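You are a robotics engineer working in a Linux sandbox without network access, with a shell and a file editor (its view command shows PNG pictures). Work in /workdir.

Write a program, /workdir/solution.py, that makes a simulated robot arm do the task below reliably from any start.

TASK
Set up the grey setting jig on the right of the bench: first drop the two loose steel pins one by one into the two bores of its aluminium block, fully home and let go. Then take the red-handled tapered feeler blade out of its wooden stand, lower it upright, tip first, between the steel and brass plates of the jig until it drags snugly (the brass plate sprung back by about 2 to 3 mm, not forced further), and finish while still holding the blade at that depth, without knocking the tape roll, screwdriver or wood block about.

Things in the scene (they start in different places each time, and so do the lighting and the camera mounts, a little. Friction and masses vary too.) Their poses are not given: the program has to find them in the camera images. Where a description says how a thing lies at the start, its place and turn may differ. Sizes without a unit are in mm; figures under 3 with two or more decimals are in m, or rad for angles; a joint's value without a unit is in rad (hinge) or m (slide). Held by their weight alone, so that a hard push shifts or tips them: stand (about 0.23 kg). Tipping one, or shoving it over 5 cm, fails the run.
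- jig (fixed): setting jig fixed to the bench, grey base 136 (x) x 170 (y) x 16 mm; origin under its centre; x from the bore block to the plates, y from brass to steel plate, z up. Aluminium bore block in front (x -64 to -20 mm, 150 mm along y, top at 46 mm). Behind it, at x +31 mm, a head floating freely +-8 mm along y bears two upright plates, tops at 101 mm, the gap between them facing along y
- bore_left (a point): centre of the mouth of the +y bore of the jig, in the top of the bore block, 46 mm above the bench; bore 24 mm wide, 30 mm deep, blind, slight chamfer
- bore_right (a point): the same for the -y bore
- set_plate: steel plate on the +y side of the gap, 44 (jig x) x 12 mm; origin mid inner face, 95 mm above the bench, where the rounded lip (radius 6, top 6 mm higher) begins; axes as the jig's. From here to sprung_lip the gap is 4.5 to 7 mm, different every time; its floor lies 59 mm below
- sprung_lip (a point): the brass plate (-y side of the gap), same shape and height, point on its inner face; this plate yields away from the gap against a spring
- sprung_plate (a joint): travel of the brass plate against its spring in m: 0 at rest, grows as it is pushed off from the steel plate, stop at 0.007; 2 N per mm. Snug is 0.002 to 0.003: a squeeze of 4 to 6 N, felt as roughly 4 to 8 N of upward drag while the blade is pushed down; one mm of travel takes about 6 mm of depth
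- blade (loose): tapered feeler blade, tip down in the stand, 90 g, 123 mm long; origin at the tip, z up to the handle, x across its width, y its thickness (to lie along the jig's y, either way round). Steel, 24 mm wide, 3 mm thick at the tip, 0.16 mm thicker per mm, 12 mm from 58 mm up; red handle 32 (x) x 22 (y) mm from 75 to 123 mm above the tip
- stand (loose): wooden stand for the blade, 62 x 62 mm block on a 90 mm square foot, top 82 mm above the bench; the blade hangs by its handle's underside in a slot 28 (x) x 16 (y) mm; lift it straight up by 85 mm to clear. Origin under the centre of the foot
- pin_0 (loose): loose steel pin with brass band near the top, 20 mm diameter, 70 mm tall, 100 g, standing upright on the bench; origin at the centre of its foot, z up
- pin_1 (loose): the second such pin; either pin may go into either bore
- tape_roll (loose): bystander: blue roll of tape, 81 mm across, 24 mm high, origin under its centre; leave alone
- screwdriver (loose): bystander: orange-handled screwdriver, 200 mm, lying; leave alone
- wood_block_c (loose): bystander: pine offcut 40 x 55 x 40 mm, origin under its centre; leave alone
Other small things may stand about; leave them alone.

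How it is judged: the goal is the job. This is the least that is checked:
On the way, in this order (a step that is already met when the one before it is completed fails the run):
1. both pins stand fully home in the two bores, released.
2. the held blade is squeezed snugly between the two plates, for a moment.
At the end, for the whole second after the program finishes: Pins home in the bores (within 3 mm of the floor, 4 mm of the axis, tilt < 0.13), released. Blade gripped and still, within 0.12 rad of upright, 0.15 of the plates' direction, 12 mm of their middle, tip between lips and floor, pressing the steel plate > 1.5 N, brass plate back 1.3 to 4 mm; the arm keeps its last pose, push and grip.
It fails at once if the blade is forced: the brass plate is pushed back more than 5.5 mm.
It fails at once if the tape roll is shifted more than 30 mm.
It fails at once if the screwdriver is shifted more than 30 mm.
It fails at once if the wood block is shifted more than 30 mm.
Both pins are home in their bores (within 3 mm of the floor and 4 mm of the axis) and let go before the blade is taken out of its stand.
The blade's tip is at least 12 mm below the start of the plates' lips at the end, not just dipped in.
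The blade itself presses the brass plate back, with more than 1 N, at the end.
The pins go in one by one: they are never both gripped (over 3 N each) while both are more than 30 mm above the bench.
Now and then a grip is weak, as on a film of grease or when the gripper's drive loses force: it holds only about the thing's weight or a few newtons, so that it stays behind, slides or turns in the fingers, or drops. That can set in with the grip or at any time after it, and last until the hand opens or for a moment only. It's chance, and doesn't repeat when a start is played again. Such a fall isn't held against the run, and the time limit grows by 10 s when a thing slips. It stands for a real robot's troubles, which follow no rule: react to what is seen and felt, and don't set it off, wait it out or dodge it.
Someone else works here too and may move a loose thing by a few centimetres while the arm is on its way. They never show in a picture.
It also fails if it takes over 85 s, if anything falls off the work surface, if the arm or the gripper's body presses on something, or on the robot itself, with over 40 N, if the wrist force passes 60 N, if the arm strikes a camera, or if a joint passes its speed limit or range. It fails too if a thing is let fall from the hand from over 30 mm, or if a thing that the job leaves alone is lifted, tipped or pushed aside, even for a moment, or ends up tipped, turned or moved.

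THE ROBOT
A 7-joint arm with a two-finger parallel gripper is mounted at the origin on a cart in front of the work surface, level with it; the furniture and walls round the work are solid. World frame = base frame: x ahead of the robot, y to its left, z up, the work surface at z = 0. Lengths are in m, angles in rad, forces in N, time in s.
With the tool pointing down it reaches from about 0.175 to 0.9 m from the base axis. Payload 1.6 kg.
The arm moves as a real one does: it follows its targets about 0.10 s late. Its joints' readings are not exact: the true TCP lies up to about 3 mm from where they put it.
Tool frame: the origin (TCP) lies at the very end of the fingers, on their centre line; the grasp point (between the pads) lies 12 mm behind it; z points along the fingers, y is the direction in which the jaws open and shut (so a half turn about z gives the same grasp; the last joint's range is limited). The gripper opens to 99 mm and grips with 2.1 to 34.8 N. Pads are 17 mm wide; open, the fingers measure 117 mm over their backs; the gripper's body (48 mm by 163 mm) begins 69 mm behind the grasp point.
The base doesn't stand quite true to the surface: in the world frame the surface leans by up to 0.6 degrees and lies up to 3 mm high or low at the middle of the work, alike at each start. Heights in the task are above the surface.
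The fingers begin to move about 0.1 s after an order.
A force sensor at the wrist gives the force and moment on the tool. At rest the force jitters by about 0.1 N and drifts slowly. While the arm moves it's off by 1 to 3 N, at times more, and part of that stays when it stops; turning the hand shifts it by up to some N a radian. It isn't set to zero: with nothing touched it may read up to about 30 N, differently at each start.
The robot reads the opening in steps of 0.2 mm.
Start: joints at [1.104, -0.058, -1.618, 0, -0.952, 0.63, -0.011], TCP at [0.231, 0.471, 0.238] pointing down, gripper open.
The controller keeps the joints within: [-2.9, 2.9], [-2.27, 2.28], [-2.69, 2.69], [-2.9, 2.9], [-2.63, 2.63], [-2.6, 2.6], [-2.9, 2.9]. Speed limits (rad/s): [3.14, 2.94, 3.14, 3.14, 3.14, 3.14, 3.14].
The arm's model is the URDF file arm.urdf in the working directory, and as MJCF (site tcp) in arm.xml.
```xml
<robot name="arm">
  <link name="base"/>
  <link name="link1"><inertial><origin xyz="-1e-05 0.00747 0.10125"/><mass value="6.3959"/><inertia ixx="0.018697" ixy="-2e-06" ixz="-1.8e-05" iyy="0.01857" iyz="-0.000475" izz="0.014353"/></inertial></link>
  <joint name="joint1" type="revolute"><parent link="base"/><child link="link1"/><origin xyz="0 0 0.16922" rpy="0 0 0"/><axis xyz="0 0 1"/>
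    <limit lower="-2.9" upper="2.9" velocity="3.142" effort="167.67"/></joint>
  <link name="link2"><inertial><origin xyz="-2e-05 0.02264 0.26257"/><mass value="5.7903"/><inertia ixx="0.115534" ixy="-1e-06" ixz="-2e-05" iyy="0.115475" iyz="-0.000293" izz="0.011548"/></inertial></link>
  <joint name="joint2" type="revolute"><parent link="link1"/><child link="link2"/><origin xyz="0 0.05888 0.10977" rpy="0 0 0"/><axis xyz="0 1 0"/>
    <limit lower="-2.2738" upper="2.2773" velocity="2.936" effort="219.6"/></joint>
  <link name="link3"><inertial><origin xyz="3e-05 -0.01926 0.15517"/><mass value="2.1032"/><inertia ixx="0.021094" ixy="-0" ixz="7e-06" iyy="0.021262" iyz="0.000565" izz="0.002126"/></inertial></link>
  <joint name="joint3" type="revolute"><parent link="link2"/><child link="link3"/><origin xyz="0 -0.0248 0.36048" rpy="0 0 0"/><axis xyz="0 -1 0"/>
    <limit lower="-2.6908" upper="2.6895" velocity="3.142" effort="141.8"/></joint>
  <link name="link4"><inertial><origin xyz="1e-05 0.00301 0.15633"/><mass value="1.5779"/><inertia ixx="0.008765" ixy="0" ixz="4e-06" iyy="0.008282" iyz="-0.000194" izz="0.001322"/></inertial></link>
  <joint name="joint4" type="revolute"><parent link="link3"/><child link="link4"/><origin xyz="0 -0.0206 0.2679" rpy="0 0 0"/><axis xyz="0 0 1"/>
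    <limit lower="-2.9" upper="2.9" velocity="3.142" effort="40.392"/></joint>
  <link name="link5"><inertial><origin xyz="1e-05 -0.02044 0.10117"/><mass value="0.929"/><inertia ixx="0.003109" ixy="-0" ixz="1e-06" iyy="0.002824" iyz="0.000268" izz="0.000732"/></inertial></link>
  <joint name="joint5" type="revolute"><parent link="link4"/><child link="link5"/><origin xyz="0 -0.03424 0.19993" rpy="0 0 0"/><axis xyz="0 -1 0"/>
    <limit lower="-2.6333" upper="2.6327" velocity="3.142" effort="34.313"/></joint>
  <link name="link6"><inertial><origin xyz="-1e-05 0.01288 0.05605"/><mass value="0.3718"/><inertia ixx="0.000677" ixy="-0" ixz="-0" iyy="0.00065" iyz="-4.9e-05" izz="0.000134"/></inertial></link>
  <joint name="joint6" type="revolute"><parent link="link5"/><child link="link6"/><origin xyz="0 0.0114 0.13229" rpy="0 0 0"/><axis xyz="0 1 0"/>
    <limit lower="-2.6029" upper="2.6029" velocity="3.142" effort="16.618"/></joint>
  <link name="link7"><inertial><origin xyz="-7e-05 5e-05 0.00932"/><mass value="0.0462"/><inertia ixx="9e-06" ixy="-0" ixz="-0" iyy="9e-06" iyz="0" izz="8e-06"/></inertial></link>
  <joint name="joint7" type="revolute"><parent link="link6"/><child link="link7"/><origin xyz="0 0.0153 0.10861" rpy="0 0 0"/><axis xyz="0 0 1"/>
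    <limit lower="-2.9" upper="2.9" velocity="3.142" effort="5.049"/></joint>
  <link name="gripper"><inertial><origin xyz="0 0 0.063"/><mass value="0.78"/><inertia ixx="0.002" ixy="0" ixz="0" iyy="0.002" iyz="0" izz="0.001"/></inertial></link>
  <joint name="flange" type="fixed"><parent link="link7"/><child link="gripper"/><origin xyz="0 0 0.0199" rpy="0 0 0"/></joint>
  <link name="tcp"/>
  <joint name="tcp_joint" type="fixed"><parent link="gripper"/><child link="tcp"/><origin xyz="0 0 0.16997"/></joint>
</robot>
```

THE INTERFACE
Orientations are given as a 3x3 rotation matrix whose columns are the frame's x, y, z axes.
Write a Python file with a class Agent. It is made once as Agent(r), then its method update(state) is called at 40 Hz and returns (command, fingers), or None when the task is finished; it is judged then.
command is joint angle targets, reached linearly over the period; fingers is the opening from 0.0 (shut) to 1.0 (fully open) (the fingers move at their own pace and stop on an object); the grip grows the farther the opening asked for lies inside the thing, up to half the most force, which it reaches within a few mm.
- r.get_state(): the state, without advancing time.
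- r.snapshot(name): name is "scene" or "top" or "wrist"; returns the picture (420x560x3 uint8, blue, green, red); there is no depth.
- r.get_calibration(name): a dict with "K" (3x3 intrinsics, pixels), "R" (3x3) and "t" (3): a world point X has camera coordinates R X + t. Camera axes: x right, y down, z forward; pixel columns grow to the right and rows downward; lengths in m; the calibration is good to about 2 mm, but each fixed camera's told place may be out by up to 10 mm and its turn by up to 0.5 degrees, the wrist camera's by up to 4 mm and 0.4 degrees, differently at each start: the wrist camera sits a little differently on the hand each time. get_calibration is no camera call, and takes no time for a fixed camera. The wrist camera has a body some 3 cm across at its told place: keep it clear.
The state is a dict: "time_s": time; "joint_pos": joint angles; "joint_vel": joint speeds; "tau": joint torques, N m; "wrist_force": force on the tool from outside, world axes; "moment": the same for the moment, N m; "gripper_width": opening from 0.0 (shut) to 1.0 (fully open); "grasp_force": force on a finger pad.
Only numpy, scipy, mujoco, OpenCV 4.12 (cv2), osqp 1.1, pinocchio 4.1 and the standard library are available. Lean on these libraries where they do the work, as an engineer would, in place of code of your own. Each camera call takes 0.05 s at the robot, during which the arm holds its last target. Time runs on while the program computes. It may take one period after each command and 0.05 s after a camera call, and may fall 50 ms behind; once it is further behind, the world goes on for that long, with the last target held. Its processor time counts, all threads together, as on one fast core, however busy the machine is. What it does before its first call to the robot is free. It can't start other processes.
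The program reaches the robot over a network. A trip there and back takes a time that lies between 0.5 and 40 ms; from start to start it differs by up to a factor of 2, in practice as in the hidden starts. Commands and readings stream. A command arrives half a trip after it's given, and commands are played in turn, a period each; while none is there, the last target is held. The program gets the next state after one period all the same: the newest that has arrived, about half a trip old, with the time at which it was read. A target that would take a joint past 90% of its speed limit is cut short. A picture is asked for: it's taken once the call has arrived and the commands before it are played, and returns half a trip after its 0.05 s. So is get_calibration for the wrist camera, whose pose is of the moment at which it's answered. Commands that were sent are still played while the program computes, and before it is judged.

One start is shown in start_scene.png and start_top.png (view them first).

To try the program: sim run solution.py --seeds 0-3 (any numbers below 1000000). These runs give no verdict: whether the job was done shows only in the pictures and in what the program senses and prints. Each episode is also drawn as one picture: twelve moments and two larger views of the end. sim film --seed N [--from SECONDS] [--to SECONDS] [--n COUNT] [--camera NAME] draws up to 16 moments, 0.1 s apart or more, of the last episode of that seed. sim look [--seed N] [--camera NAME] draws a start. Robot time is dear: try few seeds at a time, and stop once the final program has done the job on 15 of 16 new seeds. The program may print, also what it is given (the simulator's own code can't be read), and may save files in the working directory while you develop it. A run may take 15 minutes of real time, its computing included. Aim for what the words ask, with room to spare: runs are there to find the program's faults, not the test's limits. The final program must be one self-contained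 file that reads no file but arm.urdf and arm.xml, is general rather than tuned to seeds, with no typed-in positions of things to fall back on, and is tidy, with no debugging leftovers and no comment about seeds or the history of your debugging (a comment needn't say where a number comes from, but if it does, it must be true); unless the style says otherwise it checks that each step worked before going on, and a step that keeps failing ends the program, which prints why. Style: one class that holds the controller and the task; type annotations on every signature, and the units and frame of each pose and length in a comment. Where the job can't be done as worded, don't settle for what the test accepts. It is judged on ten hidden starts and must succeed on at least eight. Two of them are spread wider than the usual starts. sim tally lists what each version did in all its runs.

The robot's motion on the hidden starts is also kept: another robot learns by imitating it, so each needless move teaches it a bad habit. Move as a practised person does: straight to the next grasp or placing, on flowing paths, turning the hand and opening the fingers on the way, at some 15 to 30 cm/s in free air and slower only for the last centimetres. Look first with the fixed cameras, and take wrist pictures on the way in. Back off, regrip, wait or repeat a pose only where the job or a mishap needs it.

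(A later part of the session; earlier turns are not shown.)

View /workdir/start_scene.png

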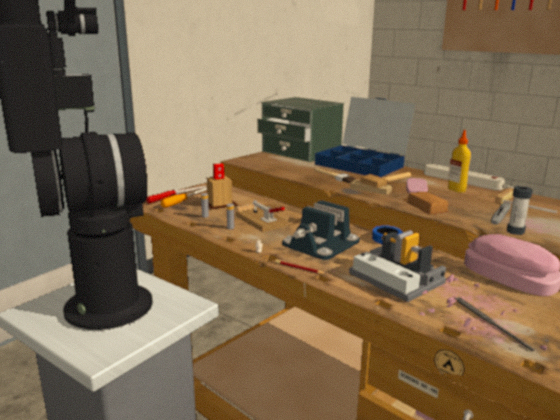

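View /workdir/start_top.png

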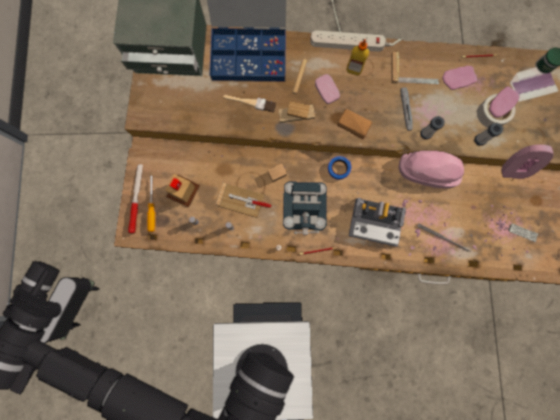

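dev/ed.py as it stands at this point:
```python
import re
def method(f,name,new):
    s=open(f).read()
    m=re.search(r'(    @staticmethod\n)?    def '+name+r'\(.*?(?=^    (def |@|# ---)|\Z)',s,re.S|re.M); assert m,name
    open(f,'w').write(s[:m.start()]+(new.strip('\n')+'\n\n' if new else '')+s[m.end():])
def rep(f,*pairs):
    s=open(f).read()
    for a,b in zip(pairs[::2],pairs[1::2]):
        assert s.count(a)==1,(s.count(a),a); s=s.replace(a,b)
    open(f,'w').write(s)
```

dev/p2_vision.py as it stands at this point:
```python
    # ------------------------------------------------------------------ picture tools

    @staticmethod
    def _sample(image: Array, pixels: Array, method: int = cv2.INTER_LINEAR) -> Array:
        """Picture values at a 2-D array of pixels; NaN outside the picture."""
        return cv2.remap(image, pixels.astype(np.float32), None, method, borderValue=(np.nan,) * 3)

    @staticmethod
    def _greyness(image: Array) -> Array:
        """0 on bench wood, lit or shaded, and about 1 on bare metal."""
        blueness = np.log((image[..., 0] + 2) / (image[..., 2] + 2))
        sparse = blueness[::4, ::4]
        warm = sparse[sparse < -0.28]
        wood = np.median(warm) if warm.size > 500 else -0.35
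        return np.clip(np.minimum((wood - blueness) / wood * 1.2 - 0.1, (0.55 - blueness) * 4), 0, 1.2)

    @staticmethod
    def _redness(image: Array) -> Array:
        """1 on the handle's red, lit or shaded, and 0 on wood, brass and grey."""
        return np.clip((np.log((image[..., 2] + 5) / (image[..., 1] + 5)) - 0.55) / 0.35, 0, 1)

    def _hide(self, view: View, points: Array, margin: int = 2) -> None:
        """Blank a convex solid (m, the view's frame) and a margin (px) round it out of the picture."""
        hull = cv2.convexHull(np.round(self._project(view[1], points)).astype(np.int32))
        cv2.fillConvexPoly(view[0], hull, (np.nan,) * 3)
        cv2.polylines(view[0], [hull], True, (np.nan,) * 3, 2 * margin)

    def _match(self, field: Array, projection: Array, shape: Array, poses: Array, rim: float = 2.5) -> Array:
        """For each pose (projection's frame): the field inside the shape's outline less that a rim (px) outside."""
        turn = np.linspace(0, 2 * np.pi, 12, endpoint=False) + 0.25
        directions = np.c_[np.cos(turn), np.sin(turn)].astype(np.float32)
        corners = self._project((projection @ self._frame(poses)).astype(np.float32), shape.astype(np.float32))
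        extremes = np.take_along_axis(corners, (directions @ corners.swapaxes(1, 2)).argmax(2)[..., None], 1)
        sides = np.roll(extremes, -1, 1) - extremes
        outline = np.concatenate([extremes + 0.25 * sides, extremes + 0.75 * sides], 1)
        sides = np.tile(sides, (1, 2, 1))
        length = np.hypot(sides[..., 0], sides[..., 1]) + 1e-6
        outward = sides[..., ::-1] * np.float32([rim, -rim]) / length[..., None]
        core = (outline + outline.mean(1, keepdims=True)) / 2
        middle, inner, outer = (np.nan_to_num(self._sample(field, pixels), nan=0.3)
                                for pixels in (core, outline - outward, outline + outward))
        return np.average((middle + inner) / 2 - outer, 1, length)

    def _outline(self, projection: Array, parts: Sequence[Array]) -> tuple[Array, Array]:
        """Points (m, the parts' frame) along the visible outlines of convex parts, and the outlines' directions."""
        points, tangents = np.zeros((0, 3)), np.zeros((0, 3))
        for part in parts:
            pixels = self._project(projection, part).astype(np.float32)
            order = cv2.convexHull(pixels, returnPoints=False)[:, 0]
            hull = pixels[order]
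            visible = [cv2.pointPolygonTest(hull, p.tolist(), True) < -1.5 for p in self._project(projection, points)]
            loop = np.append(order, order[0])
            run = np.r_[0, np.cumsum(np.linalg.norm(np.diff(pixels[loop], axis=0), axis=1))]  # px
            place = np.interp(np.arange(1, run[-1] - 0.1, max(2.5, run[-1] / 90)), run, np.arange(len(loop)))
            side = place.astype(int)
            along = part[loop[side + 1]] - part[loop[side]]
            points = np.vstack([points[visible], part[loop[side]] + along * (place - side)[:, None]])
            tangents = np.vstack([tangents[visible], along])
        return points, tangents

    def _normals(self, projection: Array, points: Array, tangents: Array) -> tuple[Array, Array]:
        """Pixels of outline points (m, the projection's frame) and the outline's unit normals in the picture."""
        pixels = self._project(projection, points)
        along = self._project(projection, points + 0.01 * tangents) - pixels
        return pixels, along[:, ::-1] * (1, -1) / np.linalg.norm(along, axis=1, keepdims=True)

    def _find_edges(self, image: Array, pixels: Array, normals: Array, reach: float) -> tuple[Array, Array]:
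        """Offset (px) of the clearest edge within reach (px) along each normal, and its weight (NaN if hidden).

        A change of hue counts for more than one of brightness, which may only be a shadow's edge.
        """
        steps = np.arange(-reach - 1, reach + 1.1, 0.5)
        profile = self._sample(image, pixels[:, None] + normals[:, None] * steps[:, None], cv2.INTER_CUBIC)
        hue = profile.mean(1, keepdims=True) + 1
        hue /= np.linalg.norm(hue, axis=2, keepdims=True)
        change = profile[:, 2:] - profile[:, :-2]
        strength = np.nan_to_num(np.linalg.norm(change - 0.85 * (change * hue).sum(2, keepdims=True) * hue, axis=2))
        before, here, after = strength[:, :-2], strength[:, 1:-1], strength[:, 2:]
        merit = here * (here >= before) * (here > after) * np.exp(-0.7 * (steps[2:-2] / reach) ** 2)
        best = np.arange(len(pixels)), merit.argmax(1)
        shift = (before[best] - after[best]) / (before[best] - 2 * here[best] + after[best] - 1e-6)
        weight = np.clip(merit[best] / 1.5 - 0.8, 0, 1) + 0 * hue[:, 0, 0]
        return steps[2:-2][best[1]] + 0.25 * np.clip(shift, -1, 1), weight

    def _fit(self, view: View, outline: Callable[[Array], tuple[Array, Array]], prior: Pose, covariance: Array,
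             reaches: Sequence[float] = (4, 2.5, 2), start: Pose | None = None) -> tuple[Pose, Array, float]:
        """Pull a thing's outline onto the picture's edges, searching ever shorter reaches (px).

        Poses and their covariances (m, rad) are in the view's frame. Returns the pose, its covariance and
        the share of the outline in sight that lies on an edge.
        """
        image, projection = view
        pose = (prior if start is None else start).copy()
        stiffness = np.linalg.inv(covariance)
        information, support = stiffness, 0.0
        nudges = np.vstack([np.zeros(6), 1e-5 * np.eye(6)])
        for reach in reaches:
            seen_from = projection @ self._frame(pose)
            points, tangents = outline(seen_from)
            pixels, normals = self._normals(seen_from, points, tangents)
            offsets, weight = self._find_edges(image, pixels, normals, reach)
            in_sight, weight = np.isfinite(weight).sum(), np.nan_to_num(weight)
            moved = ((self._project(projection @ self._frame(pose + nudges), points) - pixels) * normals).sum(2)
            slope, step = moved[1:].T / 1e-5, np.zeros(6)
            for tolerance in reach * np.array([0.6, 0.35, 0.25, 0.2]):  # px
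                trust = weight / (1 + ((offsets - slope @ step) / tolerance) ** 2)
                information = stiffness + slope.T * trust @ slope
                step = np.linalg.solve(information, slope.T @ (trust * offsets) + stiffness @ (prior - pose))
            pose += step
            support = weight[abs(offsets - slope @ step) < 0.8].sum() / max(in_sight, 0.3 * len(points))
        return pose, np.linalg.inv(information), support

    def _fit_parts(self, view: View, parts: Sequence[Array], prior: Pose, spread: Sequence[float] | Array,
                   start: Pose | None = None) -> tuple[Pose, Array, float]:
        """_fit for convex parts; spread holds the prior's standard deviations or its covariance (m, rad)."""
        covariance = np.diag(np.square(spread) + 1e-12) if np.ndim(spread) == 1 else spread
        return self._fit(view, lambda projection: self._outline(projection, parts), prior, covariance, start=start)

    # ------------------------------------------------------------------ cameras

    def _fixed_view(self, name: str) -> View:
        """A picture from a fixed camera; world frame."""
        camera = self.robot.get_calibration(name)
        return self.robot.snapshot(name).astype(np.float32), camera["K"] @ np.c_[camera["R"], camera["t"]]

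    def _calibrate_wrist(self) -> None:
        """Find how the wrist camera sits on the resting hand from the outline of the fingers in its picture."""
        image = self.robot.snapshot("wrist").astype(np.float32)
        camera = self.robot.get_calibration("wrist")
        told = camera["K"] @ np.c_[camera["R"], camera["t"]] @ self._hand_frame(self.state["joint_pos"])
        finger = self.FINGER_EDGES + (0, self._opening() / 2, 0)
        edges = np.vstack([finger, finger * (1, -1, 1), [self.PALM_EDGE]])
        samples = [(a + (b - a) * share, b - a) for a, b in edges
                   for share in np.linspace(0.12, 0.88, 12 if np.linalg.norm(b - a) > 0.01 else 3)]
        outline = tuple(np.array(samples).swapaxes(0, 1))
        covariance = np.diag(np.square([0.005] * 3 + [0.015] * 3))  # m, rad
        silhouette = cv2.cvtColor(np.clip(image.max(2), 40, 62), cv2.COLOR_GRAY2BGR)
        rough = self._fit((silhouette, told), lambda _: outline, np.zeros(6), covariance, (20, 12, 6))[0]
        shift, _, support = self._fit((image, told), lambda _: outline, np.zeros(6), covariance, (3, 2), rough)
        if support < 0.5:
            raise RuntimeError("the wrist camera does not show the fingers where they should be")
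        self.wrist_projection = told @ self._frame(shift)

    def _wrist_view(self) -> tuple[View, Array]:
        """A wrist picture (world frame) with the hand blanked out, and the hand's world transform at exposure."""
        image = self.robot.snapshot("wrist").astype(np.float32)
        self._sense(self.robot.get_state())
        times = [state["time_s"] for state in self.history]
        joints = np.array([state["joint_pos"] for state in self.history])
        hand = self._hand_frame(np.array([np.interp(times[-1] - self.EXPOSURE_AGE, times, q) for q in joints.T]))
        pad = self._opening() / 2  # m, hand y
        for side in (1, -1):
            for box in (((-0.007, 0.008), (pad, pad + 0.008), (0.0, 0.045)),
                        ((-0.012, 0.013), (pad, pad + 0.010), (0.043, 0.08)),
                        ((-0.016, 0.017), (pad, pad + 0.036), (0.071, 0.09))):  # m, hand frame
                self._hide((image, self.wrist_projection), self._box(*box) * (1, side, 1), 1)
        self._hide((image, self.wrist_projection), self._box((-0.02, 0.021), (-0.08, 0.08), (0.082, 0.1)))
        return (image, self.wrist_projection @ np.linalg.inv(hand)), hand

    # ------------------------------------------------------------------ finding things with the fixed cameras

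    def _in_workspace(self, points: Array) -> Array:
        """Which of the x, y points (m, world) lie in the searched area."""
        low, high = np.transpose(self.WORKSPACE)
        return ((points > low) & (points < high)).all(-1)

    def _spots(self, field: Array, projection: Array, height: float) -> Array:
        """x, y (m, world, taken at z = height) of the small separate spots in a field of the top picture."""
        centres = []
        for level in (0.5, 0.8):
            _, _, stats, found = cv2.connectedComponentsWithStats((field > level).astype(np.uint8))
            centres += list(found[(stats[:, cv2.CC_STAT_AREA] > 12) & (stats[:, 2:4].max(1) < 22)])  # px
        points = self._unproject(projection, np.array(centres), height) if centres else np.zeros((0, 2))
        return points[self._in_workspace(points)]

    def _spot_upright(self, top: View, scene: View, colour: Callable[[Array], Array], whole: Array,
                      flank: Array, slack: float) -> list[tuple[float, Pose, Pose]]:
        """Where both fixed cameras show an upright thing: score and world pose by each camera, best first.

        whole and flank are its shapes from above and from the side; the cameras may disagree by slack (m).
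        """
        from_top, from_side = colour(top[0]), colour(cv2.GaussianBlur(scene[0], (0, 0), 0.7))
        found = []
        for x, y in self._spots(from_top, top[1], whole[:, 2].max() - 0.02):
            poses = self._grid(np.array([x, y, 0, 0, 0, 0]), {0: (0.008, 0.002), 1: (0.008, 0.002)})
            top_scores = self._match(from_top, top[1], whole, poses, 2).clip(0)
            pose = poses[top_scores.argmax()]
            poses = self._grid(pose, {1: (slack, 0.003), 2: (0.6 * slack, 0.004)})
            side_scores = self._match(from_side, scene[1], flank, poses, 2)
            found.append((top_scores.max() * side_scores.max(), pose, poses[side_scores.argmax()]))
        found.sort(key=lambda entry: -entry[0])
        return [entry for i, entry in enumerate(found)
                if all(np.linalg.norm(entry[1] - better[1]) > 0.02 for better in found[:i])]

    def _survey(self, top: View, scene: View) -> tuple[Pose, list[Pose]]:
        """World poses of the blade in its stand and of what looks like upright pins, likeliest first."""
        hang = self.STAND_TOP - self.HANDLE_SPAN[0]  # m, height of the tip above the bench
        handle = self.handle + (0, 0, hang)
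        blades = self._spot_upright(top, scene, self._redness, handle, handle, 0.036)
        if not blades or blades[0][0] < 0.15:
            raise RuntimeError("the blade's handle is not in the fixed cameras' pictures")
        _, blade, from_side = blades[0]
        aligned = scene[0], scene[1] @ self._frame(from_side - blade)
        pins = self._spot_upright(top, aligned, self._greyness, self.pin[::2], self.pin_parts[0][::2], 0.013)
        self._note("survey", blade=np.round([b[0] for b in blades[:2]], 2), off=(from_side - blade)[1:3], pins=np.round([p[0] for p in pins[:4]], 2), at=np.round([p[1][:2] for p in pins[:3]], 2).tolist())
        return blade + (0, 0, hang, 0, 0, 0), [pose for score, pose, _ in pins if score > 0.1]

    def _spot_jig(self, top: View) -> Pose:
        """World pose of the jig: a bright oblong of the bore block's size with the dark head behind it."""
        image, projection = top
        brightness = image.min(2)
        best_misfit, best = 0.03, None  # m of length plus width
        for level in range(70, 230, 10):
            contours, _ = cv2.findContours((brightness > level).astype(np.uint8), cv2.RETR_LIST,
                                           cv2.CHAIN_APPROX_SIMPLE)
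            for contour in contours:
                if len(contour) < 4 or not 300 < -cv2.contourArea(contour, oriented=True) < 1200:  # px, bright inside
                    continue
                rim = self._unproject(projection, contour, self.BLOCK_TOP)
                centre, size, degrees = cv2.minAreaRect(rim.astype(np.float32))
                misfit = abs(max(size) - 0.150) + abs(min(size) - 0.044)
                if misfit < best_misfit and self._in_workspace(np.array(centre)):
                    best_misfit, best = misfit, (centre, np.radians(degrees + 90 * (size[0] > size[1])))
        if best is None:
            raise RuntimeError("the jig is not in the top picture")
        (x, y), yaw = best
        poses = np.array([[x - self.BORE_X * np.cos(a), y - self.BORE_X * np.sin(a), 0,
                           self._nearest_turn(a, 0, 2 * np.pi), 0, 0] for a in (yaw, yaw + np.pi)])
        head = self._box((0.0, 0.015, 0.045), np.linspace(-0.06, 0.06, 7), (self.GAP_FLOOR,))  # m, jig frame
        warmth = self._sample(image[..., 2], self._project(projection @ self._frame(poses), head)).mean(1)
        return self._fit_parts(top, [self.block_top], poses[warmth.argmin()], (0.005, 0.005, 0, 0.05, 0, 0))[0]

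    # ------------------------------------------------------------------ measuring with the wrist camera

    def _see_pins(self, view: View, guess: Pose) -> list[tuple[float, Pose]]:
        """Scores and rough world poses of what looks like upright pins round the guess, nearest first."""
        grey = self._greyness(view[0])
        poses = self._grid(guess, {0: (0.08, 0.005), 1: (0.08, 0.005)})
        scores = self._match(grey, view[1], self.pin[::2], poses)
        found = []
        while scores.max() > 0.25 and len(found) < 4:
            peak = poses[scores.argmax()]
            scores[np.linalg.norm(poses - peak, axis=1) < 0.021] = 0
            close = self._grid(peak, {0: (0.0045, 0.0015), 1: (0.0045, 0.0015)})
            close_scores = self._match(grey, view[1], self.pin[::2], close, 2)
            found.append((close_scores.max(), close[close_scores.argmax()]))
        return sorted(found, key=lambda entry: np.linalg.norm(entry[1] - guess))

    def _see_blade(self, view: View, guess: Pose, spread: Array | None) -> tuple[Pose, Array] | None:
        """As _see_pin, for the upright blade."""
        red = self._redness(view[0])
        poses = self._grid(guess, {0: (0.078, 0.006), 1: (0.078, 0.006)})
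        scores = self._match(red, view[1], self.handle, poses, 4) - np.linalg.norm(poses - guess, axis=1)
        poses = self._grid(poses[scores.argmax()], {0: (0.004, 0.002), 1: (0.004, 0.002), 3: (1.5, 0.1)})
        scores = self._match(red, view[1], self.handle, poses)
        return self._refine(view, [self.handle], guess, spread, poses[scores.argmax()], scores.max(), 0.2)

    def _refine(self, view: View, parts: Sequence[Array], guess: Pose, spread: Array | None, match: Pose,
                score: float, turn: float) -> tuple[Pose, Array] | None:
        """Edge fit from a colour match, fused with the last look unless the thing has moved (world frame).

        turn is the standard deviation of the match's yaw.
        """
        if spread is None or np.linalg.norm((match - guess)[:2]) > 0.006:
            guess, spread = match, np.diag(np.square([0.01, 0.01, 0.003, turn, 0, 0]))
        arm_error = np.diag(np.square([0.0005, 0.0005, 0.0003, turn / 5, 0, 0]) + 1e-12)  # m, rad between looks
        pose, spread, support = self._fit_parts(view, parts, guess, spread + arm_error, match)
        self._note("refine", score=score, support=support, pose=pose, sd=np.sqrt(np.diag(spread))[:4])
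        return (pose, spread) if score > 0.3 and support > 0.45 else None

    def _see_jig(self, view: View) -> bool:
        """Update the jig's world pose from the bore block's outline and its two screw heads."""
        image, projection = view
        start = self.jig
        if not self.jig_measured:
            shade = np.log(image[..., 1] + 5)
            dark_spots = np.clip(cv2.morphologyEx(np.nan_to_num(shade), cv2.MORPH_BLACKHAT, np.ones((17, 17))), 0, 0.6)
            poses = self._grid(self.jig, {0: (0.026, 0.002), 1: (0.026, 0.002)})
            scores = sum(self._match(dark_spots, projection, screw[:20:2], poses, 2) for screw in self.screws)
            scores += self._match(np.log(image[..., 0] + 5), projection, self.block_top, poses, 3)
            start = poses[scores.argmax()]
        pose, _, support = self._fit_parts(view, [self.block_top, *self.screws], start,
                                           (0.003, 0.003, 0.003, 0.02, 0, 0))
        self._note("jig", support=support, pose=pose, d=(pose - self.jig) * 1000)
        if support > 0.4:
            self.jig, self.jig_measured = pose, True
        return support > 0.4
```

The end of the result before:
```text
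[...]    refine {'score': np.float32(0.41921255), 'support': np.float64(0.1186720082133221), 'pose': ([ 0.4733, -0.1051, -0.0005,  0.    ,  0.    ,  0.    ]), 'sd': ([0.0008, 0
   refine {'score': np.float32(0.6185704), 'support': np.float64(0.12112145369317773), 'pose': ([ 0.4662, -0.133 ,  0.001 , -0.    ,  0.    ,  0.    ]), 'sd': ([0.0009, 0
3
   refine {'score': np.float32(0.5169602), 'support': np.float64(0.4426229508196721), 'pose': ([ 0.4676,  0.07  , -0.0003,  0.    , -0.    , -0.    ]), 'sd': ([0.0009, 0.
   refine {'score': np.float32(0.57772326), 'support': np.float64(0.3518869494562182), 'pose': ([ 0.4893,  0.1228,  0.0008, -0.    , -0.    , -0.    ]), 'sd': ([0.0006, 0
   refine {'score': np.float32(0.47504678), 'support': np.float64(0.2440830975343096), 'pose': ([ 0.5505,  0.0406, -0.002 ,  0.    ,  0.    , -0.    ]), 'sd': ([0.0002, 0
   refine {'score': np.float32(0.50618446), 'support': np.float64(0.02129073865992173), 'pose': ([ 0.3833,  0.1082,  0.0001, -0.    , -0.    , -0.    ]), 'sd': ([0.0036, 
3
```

```bash
cd /workdir/dev; python3 - <<'E'
from ed import *
f='p2_vision.py'
rep(f,"(core, outline - outward, outline + outward)","(core, outline - outward / 2, outline + outward)","(middle + inner) / 2 - outer","(middle + 2 * inner) / 3 - outer")
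method(f,'_see_pins','''
    def _see_pin(self, view: View, guess: Pose, spread: Array | None) -> tuple[Pose, Array] | None:
        """World pose and covariance of the upright pin nearest the guess; spread is the guess's, if measured."""
        grey = self._greyness(view[0])
        poses = self._grid(guess, {0: (0.08, 0.005), 1: (0.08, 0.005)})
        scores = self._match(grey, view[1], self.pin[::2], poses)
        peaks = []
        while scores.max() > 0.2 and len(peaks) < 5:
            peaks.append(poses[scores.argmax()])
            scores[np.linalg.norm(poses - peaks[-1], axis=1) < 0.021] = 0
        for peak in sorted(peaks, key=lambda pose: np.linalg.norm(pose - guess)):
            poses = self._grid(peak, {0: (0.0045, 0.0015), 1: (0.0045, 0.0015)})
            scores = self._match(grey, view[1], self.pin[::2], poses, 2)
            if found := self._refine(view, self.pin_parts, guess, spread, poses[scores.argmax()], scores.max(), 0):
                return found
        return None
''')
rep(f,"if score > 0.3 and support > 0.45 else","if score > 0.35 and support > 0.5 else")
open(f,'a').write('''    def _see_plates(self, view: View) -> Array | None:
        """Jig y (m) of the inner faces of the steel and the brass plate."""
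        view = view[0], view[1] @ self._frame(self.jig)
        image, projection = view
        yellow = np.clip(np.log((image[..., 2] + 2) / (image[..., 0] + 2)) / 0.5, 0, 1)
        poses = self._grid(np.array([0, -0.010, 0, 0, 0, 0]), {1: (0.015, 0.0005)})
        start = poses[self._match(yellow, projection, self.plate, poses).argmax()]
        spread = (0.001, 0.002, 0.001, 0.005, 0, 0.005)  # m, rad
        brass, _, brass_support = self._fit_parts(view, [self.plate], start, spread)
        poses = self._grid(brass + (0, 0.0205, 0, 0, 0, 0), {1: (0.005, 0.00025)})
        start = poses[self._match(np.log(image[..., 0] + 5), projection, self.plate, poses, 2).argmax()]
        steel, _, steel_support = self._fit_parts(view, [self.plate], start, (0, 0.002, 0, 0, 0, 0))
        middle = np.array([[self.PLATES_X, 0, self.LIP_Z]])  # m, plate frame
        faces = self._place(self._frame(np.array([steel, brass])), middle)[:, 0, 1] + (-self.LIP_RADIUS, self.LIP_RADIUS)
        self._note("plates", sup=(steel_support, brass_support), faces=faces * 1000, gap=1000 * (faces[0] - faces[1]), brass=brass)
        return faces if min(brass_support, steel_support) > 0.35 else None

    def _see_held(self, image: Array, parts: Sequence[Array]) -> bool:
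        """Update the pose (hand frame) of the thing in the fingers."""
        pose, _, support = self._fit_parts((image, self.wrist_projection), parts, self.held, (0.002, 0.0005, 0.001, 0, 0.01, 0))
        self._note("held", support=support, pose=pose, d=(pose - self.held) * 1000)
        self.held = pose
        return support > 0.4

''')
rep('p1_head.py',"#CONST\n",'''
    CRUISE, TURN_RATE = 0.28, 1.2  # m/s and rad/s in free air
    CLEAR_HEIGHT = 0.125  # m above the bench at which the lowest moving point passes over the fixtures
    PIN_GRASP, BLADE_GRASP = 0.040, 0.087  # m, z of the TCP in the pin's and in the blade's frame
    APPROACH_OPENING = 0.048  # m between the pads
    TRIES = 5
''',"#INIT\n",'''
        self.state: dict[str, Any] = {}
        self.history: deque[dict[str, Any]] = deque(maxlen=12)
        self.joints = np.zeros(7)  # rad, last command
        self.goal = np.zeros(6)  # hand pose (world) at which all strokes under way end
        self.strokes: list[tuple[float, float, float, Pose]] = []  # start, cruise and ramp time (s); change of pose
        self.clock = 0.0  # s of commands given
        self.jaws = self.MAX_OPENING  # m, opening asked for
        self.wrist_projection = np.zeros((3, 4))  # hand frame to px
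        self.jig = np.zeros(6)  # world pose
        self.jig_measured = False
        self.blade = np.zeros(6)  # world pose in its stand
        self.pins: list[Pose] = []  # world poses of loose pins and look-alikes, likeliest first
        self.seated: list[float] = []  # m, jig y of the bores that hold a pin
        self.held = np.zeros(6)  # pose of the gripped thing, hand frame
        self.task = self._run()

    def update(self, state: dict[str, Any]) -> tuple[Array, float] | None:
        """One control period: joint targets (rad) and finger opening (0 to 1), or None at the end."""
        self._sense(state)
        try:
            next(self.task)
        except StopIteration:
            return None
        except RuntimeError as reason:
            print(f"Giving up: {reason}")
            return None
        self.clock += self.PERIOD
        self.joints = self._solve_joints(self._reference(), self.joints)
        return self.joints, self.jaws / self.MAX_OPENING
''')
E
cat > p3_motion.py <<'E'
    # ------------------------------------------------------------------ arm and gripper

    def _sense(self, state: dict[str, Any]) -> None:
        """Keep the newest state and a short history."""
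        if not self.history or state["time_s"] > self.state["time_s"]:
            self.state = state
            self.history.append(state)

    def _opening(self) -> float:
        """Measured distance between the pads (m)."""
        return self.state["gripper_width"] * self.MAX_OPENING

    def _force(self, count: int = 2) -> Array:
        """Wrist force (N, world axes, not zeroed) averaged over the last readings."""
        return np.mean([state["wrist_force"] for state in list(self.history)[-count:]], axis=0)

    def _hand_frame(self, joints: Array) -> Array:
        """World transform (m) of the hand at the given joint angles (rad)."""
        self.data.qpos[:] = joints
        mujoco.mj_kinematics(self.model, self.data)
        frame = np.eye(4)
        frame[:3, :3] = self.data.site("tcp").xmat.reshape(3, 3) * (-1, 1, -1)
        frame[:3, 3] = self.data.site("tcp").xpos
        return frame

    def _tcp(self) -> Array:
        """Measured TCP position (m, world)."""
        return self._hand_frame(self.state["joint_pos"])[:3, 3]

    def _solve_joints(self, pose: Pose, joints: Array) -> Array:
        """Joint angles (rad) near the given ones for a hand pose (world); joints near a limit move least."""
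        wanted, jacobian = self._frame(pose), np.zeros((6, 7))
        limit = self.model.jnt_range[:, 1] - 0.05  # rad
        for _ in range(3):
            frame = self._hand_frame(joints)
            mujoco.mj_comPos(self.model, self.data)
            mujoco.mj_jacSite(self.model, self.data, jacobian[:3], jacobian[3:], self.model.site("tcp").id)
            error = np.r_[wanted[:3, 3] - frame[:3, 3], cv2.Rodrigues(wanted[:3, :3] @ frame[:3, :3].T)[0][:, 0]]
            freedom = jacobian * (1.02 - (joints / limit) ** 2)
            step = freedom.T @ np.linalg.solve(freedom @ jacobian.T + 1e-6 * np.eye(6), error)
            joints = np.clip(joints + step, -limit, limit)
        return joints

    def _send(self, goal: Pose, speed: float = CRUISE) -> None:
        """Start a smooth stroke to a hand pose (world) at up to speed (m/s); strokes under way blend into it."""
        change = goal - self.goal
        distance, turn = np.linalg.norm(change[:3]), np.linalg.norm(change[3:])
        cruise = max(distance / speed, turn / self.TURN_RATE)
        ramp = np.clip(max(min(np.sqrt(distance / 0.7), speed / 0.7), np.sqrt(turn / 3)), 0.2, 0.4)
        self.strokes.append((self.clock, max(cruise, ramp), ramp, change))
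        self.goal = goal.copy()

    def _send_height(self, height: float, speed: float = CRUISE) -> None:
        """Start a vertical stroke to a TCP height (m, world)."""
        self._send(np.r_[self.goal[:2], height, self.goal[3:]], speed)

    def _reference(self) -> Pose:
        """The hand pose (world) to command now."""
        self.strokes = [stroke for stroke in self.strokes if self.clock < sum(stroke[:3])]
        pose = self.goal.copy()
        for start, cruise, ramp, change in self.strokes:
            t = np.maximum(self.clock - start - np.array([0, cruise]), 0)
            run = np.where(t < ramp, t / 2 - ramp / (2 * np.pi) * np.sin(np.pi * t / ramp), t - ramp / 2)
            pose -= change * (1 - (run[0] - run[1]) / cruise)
        return pose

    def _follow(self, within: float = 0.0, unless: Callable[[], bool] = lambda: False) -> Step:
        """Move on until the command is within a distance (m) of the goal; False if the condition came first."""
        while np.linalg.norm((self.goal - self._reference()) * (1, 1, 1, 0.1, 0.1, 0.1)) > within:
            yield
            if unless():
                return False
        return True

    def _wait(self, duration: float, unless: Callable[[], bool] = lambda: False) -> Step:
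        """Let a time (s) pass; False if the condition came first."""
        for _ in range(round(duration / self.PERIOD)):
            yield
            if unless():
                return False
        return True

    def _halt(self) -> None:
        """Drop the strokes under way and stay where the hand is."""
        self.goal = np.r_[self._tcp(), self._reference()[3:]]
        self.strokes = []

    def _pushed_up(self, limit: float) -> Callable[[], bool]:
        """A test for whether the upward force on the hand has grown by limit (N) from now."""
        start = self._force(8)[2]
        return lambda: self._force(1)[2] - start > limit

    def _grip(self, thickness: float) -> Step:
        """Close the fingers; whether they stopped on something of the given thickness (m)."""
        self.jaws = thickness - 0.012
        yield from self._wait(1.0, lambda: self.state["grasp_force"] > 12 or self._opening() < thickness - 0.004)
        return abs(self._opening() - thickness) < 0.003

    def _release(self, opening: float = APPROACH_OPENING) -> Step:
        """Open the fingers to an opening (m) and return as soon as they are off the thing."""
        free = min(self._opening() + 0.005, opening - 0.001)  # m
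        self.jaws = opening
        yield from self._wait(1.0, lambda: self._opening() > free)

    def _hand_pose_for(self, origin: Array, yaw: float) -> Pose:
        """Hand pose (world) of the given yaw that has the held thing upright with its origin at a point (m, world)."""
        pose = np.array([0, 0, 0, yaw, -self.held[4], 0])
        pose[:3] = origin - self._frame(pose)[:3, :3] @ self.held[:3]
        return pose

    def _on_jig(self, x: float, y: float, z: float) -> Array:
        """World position (m) of a point in the jig's frame (m)."""
        return self._place(self._frame(self.jig), np.array([[x, y, z]]))[0]

E
cat > p4_task.py <<'E'
    # ------------------------------------------------------------------ the task

    def _run(self) -> Step:
        self.joints = np.array(self.state["joint_pos"])
        hand = self._hand_frame(self.joints)
        self.goal = np.r_[hand[:3, 3], Rotation.from_matrix(hand[:3, :3]).as_euler("ZYX")]
        top = self._fixed_view("top")
        self.jig = self._spot_jig(top)
        self.blade, self.pins = self._survey(top, self._fixed_view("scene"))
        self._calibrate_wrist()
        for bore_y in (-self.BORE_Y, self.BORE_Y):
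            assert (yield from self._pick_pin())
            assert (yield from self._seat_pin(bore_y))
        assert (yield from self._pick_blade())
        assert (yield from self._set_blade())

    def _pin_yaw(self, pin: Pose, wanted: float) -> float:
        """Hand yaw (world) nearest the wanted one that keeps fingers and palm off the pin's neighbours."""
        fingers, palm = (0.012, self.APPROACH_OPENING / 2 + 0.01), (0.024, 0.082)  # m, half sizes along hand x, y
        neighbours = [(other, self.PIN_RADIUS, fingers) for other in self.pins]
        neighbours += [(self.blade, 0.044, fingers), (self.blade, 0.02, palm)]  # stand, handle: pose, radius (m)
        yaws = self.jig[3] + np.linspace(-1.6, 1.6, 65)
        yaws = np.append(yaws, wanted)
        cost = abs(yaws - wanted)
        for pose, radius, half_size in neighbours:
            offset = complex(*(pose - pin)[:2]) * np.exp(-1j * yaws)
            gap = np.linalg.norm((abs(np.c_[offset.real, offset.imag]) - half_size).clip(0), axis=1) - radius
            cost += 200 * (0.018 - gap).clip(0)
        return yaws[cost.argmin()]

    def _reach(self, guess, see, grasp, top) -> Step:
        travel = self.CLEAR_HEIGHT + 0.035
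        if self.goal[2] < travel - 0.005:
            self._send_height(travel)
            yield from self._follow(0.055)
        self.jaws = self.APPROACH_OPENING
        at = lambda pose, z: np.r_[pose[:2], z, pose[3:]]
        self._send(at(grasp(guess), travel))
        yield from self._follow(0.03)
        spread = None
        for look in range(5):
            found = see(self._wrist_view()[0], guess, spread)
            if not found:
                return None
            shift = np.linalg.norm((found[0] - guess)[:2])
            guess, spread = found
            if look and shift < 0.005:
                break
            self._send(at(grasp(guess), guess[2] + top + 0.02))
            yield from self._follow(0.008)
        self._send(at(grasp(guess), self.goal[2]))
        self._send(grasp(guess), 0.15)
        blocked = self._pushed_up(8)
        if not ((yield from self._follow(0.001, blocked))):
            self._halt()
            return None
        return guess

    def _pick_pin(self) -> Step:
        guess = self.pins.pop(0)
        yaw = self._pin_yaw(guess, self.jig[3])
        grasp = lambda pin: np.r_[pin[:3] + (0, 0, self.PIN_GRASP), self._pin_yaw(pin, yaw), 0, 0]
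        pin = yield from self._reach(guess, self._see_pin, grasp, self.PIN_LENGTH)
        if pin is None or not (yield from self._grip(0.02)):
            return False
        view, hand = self._wrist_view()
        self.held = np.r_[self._place(np.linalg.inv(hand), pin[None, :3])[0] * (1, 0, 1), 0, 0, 0]
        return self._see_held(view[0], self.pin_parts)

    def _look_at_jig(self, parts, shapes):
        view, hand = self._wrist_view()
        self._see_held(view[0], parts)
        for shape in shapes:
            self._hide(view, self._place(hand @ self._frame(self.held), shape))
        self._see_jig(view)
        return view

    def _seat_pin(self, bore_y: float) -> Step:
        over = lambda z: self._hand_pose_for(self._on_jig(self.BORE_X, bore_y, z), self.jig[3])
        lost = lambda: self._opening() < 0.016
        self._send_height(over(self.CLEAR_HEIGHT)[2])
        if not (yield from self._follow(0.055, lost)): return False
        self._send(over(self.CLEAR_HEIGHT))
        if not (yield from self._follow(0.03, lost)): return False
        self._look_at_jig(self.pin_parts, [self.pin])
        self._send(over(self.BLOCK_TOP + 0.012))
        yield from self._follow(0.002)
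        self._look_at_jig(self.pin_parts, [self.pin])
        self._send(over(self.BLOCK_TOP + 0.012))
        blocked = self._pushed_up(5)
        self._send(over(self.BORE_FLOOR + 0.002), 0.045)
        if not ((yield from self._follow(0, blocked))):
            self._halt()
            self._note("BLOCKED", left=self._tcp() - over(self.BORE_FLOOR)[:3])
            if self._tcp()[2] - over(self.BORE_FLOOR)[2] > 0.006: return False
        yield from self._release()
        view = self._wrist_view()[0]
        home = np.r_[self._on_jig(self.BORE_X, bore_y, self.BORE_FLOOR), 0, 0, 0]
        pose, _, support = self._fit_parts(view, self.pin_parts[1:], home, (0.002, 0.002, 0.001, 0, 0, 0))
        self._note("home", support=support, d=(pose - home) * 1000)
        return True

    def _pick_blade(self) -> Step:
        grasp = lambda b: np.r_[b[:3] + (0, 0, self.BLADE_GRASP), self._nearest_turn(b[3], self.jig[3], np.pi), 0, 0]
        blade = yield from self._reach(self.blade, self._see_blade, grasp, self.HANDLE_SPAN[1] - 0.005)
        if blade is None or not (yield from self._grip(0.022)):
            return False
        view, hand = self._wrist_view()
        self.held = np.r_[self._place(np.linalg.inv(hand), blade[None, :3])[0] * (1, 0, 1), 0, 0, 0]
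        return self._see_held(view[0], [self.handle])

    def _set_blade(self) -> Step:
        y = 0.0
        over = lambda z: self._hand_pose_for(self._on_jig(self.PLATES_X, y, z), self.jig[3])
        lost = lambda: self._opening() < 0.018
        parts = [self.steel, self.handle]
        self._send_height(over(self.CLEAR_HEIGHT + 0.01)[2], 0.2)
        if not (yield from self._follow(0.04, lost)): return False
        self._send(over(self.CLEAR_HEIGHT + 0.01))
        if not (yield from self._follow(0.02, lost)): return False
        faces = self._see_plates(self._look_at_jig(parts, parts))
        y = faces.mean()
        self._send(over(self.LIP_Z + 0.014))
        yield from self._follow(0.001)
        faces = self._see_plates(self._look_at_jig(parts, parts))
        y = faces.mean()
        depth = (faces[0] - faces[1] + self.SNUG_TRAVEL - self.TIP_THICKNESS) / self.TAPER
        self._send(over(self.LIP_Z + 0.014))
        self._note("insert", depth=depth, z0=over(self.LIP_Z)[2])
        blocked = self._pushed_up(12)
        self._send(over(self.LIP_Z - depth), 0.02)
        if not (yield from self._follow(0, blocked)):
            self._halt()
        yield from self._wait(0.2)
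        self._see_plates(self._look_at_jig([self.handle], [self.handle]))
        return True
E
cat > logger.py <<'E'

import pickle, os, traceback
np.set_printoptions(precision=4, suppress=True, linewidth=200, legacy='1.25')
_Base = Agent
class _Tap:
    def __init__(s, r, a): s.r=r; s.a=a
    def get_state(s): return s.r.get_state()
    def get_calibration(s,n): return s.r.get_calibration(n)
    def snapshot(s,n):
        im=s.r.snapshot(n); s.a.L['pics'].append(dict(name=n,im=im,t=s.a.state['time_s'],c=None if n=='wrist' else s.r.get_calibration(n))); return im
class Agent(_Base):
    def __init__(s, r):
        s.L=dict(pics=[],log=[],notes=[]); super().__init__(_Tap(r,s))
    def _note(s, n, **k):
        s.L['notes'].append((s.state['time_s'],len(s.L['pics'])-1,n,k))
    def _wrist_view(s):
        v,h=super()._wrist_view(); s.L['pics'][-1].update(P=v[1],hand=h,W=s.wrist_projection,state=s.state,jig=s.jig.copy(),held=s.held.copy()); return v,h
    def update(s, st):
        try: out=super().update(st)
        except Exception:
            print(traceback.format_exc()[-400:]); out=None
        s.L['log'].append((st,s._reference(),s.jaws))
        if out is None:
            for n in ('top','scene'): s.robot.snapshot(n)
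            if s.wrist_projection.any(): s._wrist_view()
            tag=os.urandom(4).hex(); pickle.dump(s.L,open(f'/workdir/dev/data/run_{tag}.pkl','wb')); print('TAG',tag)
        return out
E
cat > run.sh <<'E'
#!/bin/bash
cd /workdir; cat dev/p1_head.py dev/p4_task.py dev/p3_motion.py dev/p2_vision.py dev/logger.py $2 > dev/trial.py
sim run dev/trial.py --seeds $1 > dev/out.txt
awk '/^seed [0-9]+:/{s=$2+0} /TAG/{system("mv dev/data/run_"$2".pkl dev/data/r"s".pkl"); next} /drawn/{next} {sub(/peaks \(.*\): /,""); print}' dev/out.txt
E
chmod +x run.sh
cat > show.py <<'E'
import sys,pickle,numpy as np
np.set_printoptions(precision=4, suppress=True, linewidth=200, legacy='1.25')
for s in sys.argv[1].split(','):
    L=pickle.load(open(f'/workdir/dev/data/r{s}.pkl','rb')); print('seed',s)
    for t,i,n,k in L['notes']:
        if len(sys.argv)<3 or n in sys.argv[2:]: print(' %.2f'%t,i,n,' '.join(f'{a}={np.round(b,4 if a in ("pose","sd","depth","z0","left","brass") else 2) if not isinstance(b,str) else b}'.replace('\n','') for a,b in k.items()))
E
./run.sh 0-1; python3 show.py 0,1
```

```text
seed 0: ran (20.71 s)
  {'wrist_N': 19.48, 'joint_speed': 0.27}
  printed:
    Traceback (most recent call last):
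      File "/workdir/dev/trial.py", line 741, in update
        try: out=super().update(st)
                 ~~~~~~~~~~~~~~^^^^
      File "/workdir/dev/trial.py", line 99, in update
        next(self.task)
        ~~~~^^^^^^^^^^^
      File "/workdir/dev/trial.py", line 172, in _run
        assert (yield from self._pick_blade())
                ^^^^^^^^^^^^^^^^^^^^^^^^^^^^^
    AssertionError
    
seed 1: ran (17.1 s)
  {'wrist_N': 26.89, 'joint_speed': 0.2}
  printed:
    Traceback (most recent call last):
      File "/workdir/dev/trial.py", line 741, in update
        try: out=super().update(st)
                 ~~~~~~~~~~~~~~^^^^
      File "/workdir/dev/trial.py", line 99, in update
        next(self.task)
        ~~~~^^^^^^^^^^^
      File "/workdir/dev/trial.py", line 171, in _run
        assert (yield from self._seat_pin(bore_y))
                ^^^^^^^^^^^^^^^^^^^^^^^^^^^^^^^^^
    AssertionError
    
2 run
seed 0
 0.00 1 survey blade=[0.44 0.03] off=[0.   0.01] pins=[0.43 0.43 0.25 0.11] at=[[0.5  0.12] [0.47 0.07] [0.56 0.03]]
 1.98 3 refine score=0.6899999976158142 support=0.86 pose=[ 0.4919  0.1238 -0.002   0.      0.      0.    ] sd=[0.0005 0.0003 0.0025 0.    ]
 2.52 4 refine score=0.550000011920929 support=0.6 pose=[ 0.4919  0.1249  0.0026 -0.     -0.      0.    ] sd=[0.0005 0.0003 0.0016 0.    ]
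 3.32 5 held support=0.69 pose=[ 0.0008  0.0001 -0.0393 -0.     -0.0045 -0.    ] d=[ 0.32  0.14  0.11 -0.   -4.49 -0.  ]
 5.83 6 held support=0.58 pose=[ 0.0001  0.0001 -0.0396 -0.      0.0006  0.    ] d=[-0.71 -0.03 -0.35 -0.    5.07  0.  ]
 5.83 6 jig support=0.73 pose=[ 0.4722 -0.3698 -0.0019 -0.29   -0.      0.    ] d=[-0.73 -1.25 -1.9   5.88 -0.    0.  ]
 6.42 7 held support=0.52 pose=[ 0.0002  0.0002 -0.0397 -0.      0.      0.    ] d=[ 0.08  0.1  -0.14 -0.   -0.56  0.  ]
 6.42 7 jig support=0.78 pose=[ 0.4715 -0.37   -0.0032 -0.2924 -0.     -0.    ] d=[-0.77 -0.26 -1.34 -2.3   0.   -0.  ]
 7.77 8 home support=0.37 d=[-0.79  0.46 -0.01 -0.   -0.   -0.  ]
 10.03 9 refine score=0.6700000166893005 support=0.77 pose=[ 0.4643  0.067  -0.0026  0.     -0.      0.    ] sd=[0.0007 0.0008 0.0026 0.    ]
 10.57 10 refine score=0.5199999809265137 support=0.64 pose=[ 0.4638  0.0674 -0.0038 -0.     -0.      0.    ] sd=[0.0006 0.0003 0.0018 0.    ]
 11.42 11 held support=0.65 pose=[ 0.0001  0.0002 -0.0401  0.      0.0053 -0.    ] d=[-0.14  0.19 -0.48  0.    5.33 -0.  ]
 13.44 12 held support=0.49 pose=[-0.0006  0.0001 -0.0403  0.      0.004  -0.    ] d=[-0.7  -0.1  -0.22  0.   -1.3  -0.  ]
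 13.44 12 jig support=0.58 pose=[ 0.4718 -0.3705 -0.0035 -0.2891 -0.      0.    ] d=[ 0.36 -0.5  -0.26  3.24 -0.    0.  ]
 14.03 13 held support=0.54 pose=[-0.0005  0.0003 -0.04    0.     -0.0036 -0.    ] d=[ 0.03  0.2   0.34  0.   -7.59 -0.  ]
 14.03 13 jig support=0.58 pose=[ 0.4713 -0.3691 -0.0037 -0.2872 -0.      0.    ] d=[-0.47  1.39 -0.15  1.93 -0.    0.  ]
 15.38 14 home support=0.43 d=[-0.84 -0.48 -0.2   0.   -0.   -0.  ]
 18.02 15 refine score=0.6700000166893005 support=0.58 pose=[ 0.6359  0.2292 -0.0046  0.2927  0.      0.    ] sd=[0.0005 0.0004 0.0012 0.0184]
 18.51 16 refine score=0.5799999833106995 support=0.57 pose=[ 0.6318  0.2254 -0.006   0.295   0.      0.    ] sd=[0.0011 0.0002 0.002  0.0147]
 18.62 17 refine score=0.8100000023841858 support=0.95 pose=[ 0.6345  0.2254 -0.0046  0.2949  0.      0.    ] sd=[0.0005 0.0001 0.0009 0.0096]
seed 1
 0.00 1 survey blade=[0.56 0.05] off=[-0.02  0.01] pins=[0.28 0.27 0.04 0.02] at=[[ 0.46  0.22] [ 0.46  0.11] [ 0.39 -0.05]]
 1.61 3 refine score=0.4300000071525574 support=0.79 pose=[ 0.4628  0.2049 -0.0023  0.     -0.     -0.    ] sd=[0.0004 0.0006 0.0025 0.    ]
 2.17 4 refine score=0.44999998807907104 support=0.7 pose=[ 0.4624  0.2056 -0.0009  0.     -0.      0.    ] sd=[0.0005 0.0002 0.0014 0.    ]
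 2.98 5 held support=0.64 pose=[ 0.0007 -0.0001 -0.0393 -0.     -0.008  -0.    ] d=[ 0.25 -0.06  0.15 -0.   -7.98 -0.  ]
 5.99 6 held support=0.51 pose=[ 0.0007  0.     -0.0394 -0.     -0.0121 -0.    ] d=[ 0.01  0.08 -0.07 -0.   -4.07  0.  ]
 5.99 6 jig support=0.9 pose=[ 0.4453 -0.4161 -0.0023  0.2662 -0.     -0.    ] d=[ 10.75 -15.17  -2.33  -1.67  -0.    -0.  ]
 6.61 7 held support=0.51 pose=[ 0.0006 -0.     -0.0393 -0.     -0.0159 -0.    ] d=[-0.1  -0.06  0.03 -0.   -3.84 -0.  ]
 6.61 7 jig support=0.86 pose=[ 0.4444 -0.4187 -0.005   0.266  -0.     -0.    ] d=[-0.94 -2.61 -2.64 -0.12 -0.   -0.  ]
 7.94 8 home support=0.39 d=[-1.23  0.72 -0.35  0.   -0.    0.  ]
 10.61 9 refine score=0.2800000011920929 support=0.26 pose=[ 0.4521  0.106   0.0005 -0.     -0.     -0.    ] sd=[0.0009 0.0006 0.0029 0.    ]
 10.61 9 refine score=0.47999998927116394 support=0.81 pose=[ 0.4684  0.0994 -0.0026 -0.      0.      0.    ] sd=[0.0007 0.0003 0.0025 0.    ]
 11.18 10 refine score=0.41999998688697815 support=0.68 pose=[ 0.4673  0.0994 -0.0043 -0.     -0.      0.    ] sd=[0.0005 0.0002 0.0015 0.    ]
 12.02 11 held support=0.69 pose=[ 0.0004  0.0003 -0.0398  0.      0.0045 -0.    ] d=[-0.08  0.26 -0.26  0.    4.55 -0.  ]
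 14.41 12 held support=0.65 pose=[-0.      0.0003 -0.0403 -0.      0.0028 -0.    ] d=[-0.39  0.09 -0.46 -0.   -1.77 -0.  ]
 14.41 12 jig support=0.87 pose=[ 0.4449 -0.4184 -0.0029  0.2665  0.     -0.    ] d=[0.52 0.36 2.03 0.47 0.   0.  ]
 15.00 13 held support=0.48 pose=[-0.      0.0004 -0.0404 -0.      0.0014 -0.    ] d=[ 0.03  0.02 -0.13 -0.   -1.34 -0.  ]
 15.00 13 jig support=0.86 pose=[ 0.4447 -0.4185 -0.0033  0.2658  0.     -0.    ] d=[-0.26 -0.12 -0.37 -0.74  0.    0.  ]
 15.60 13 BLOCKED left=[-0.      0.0001  0.0242]
```

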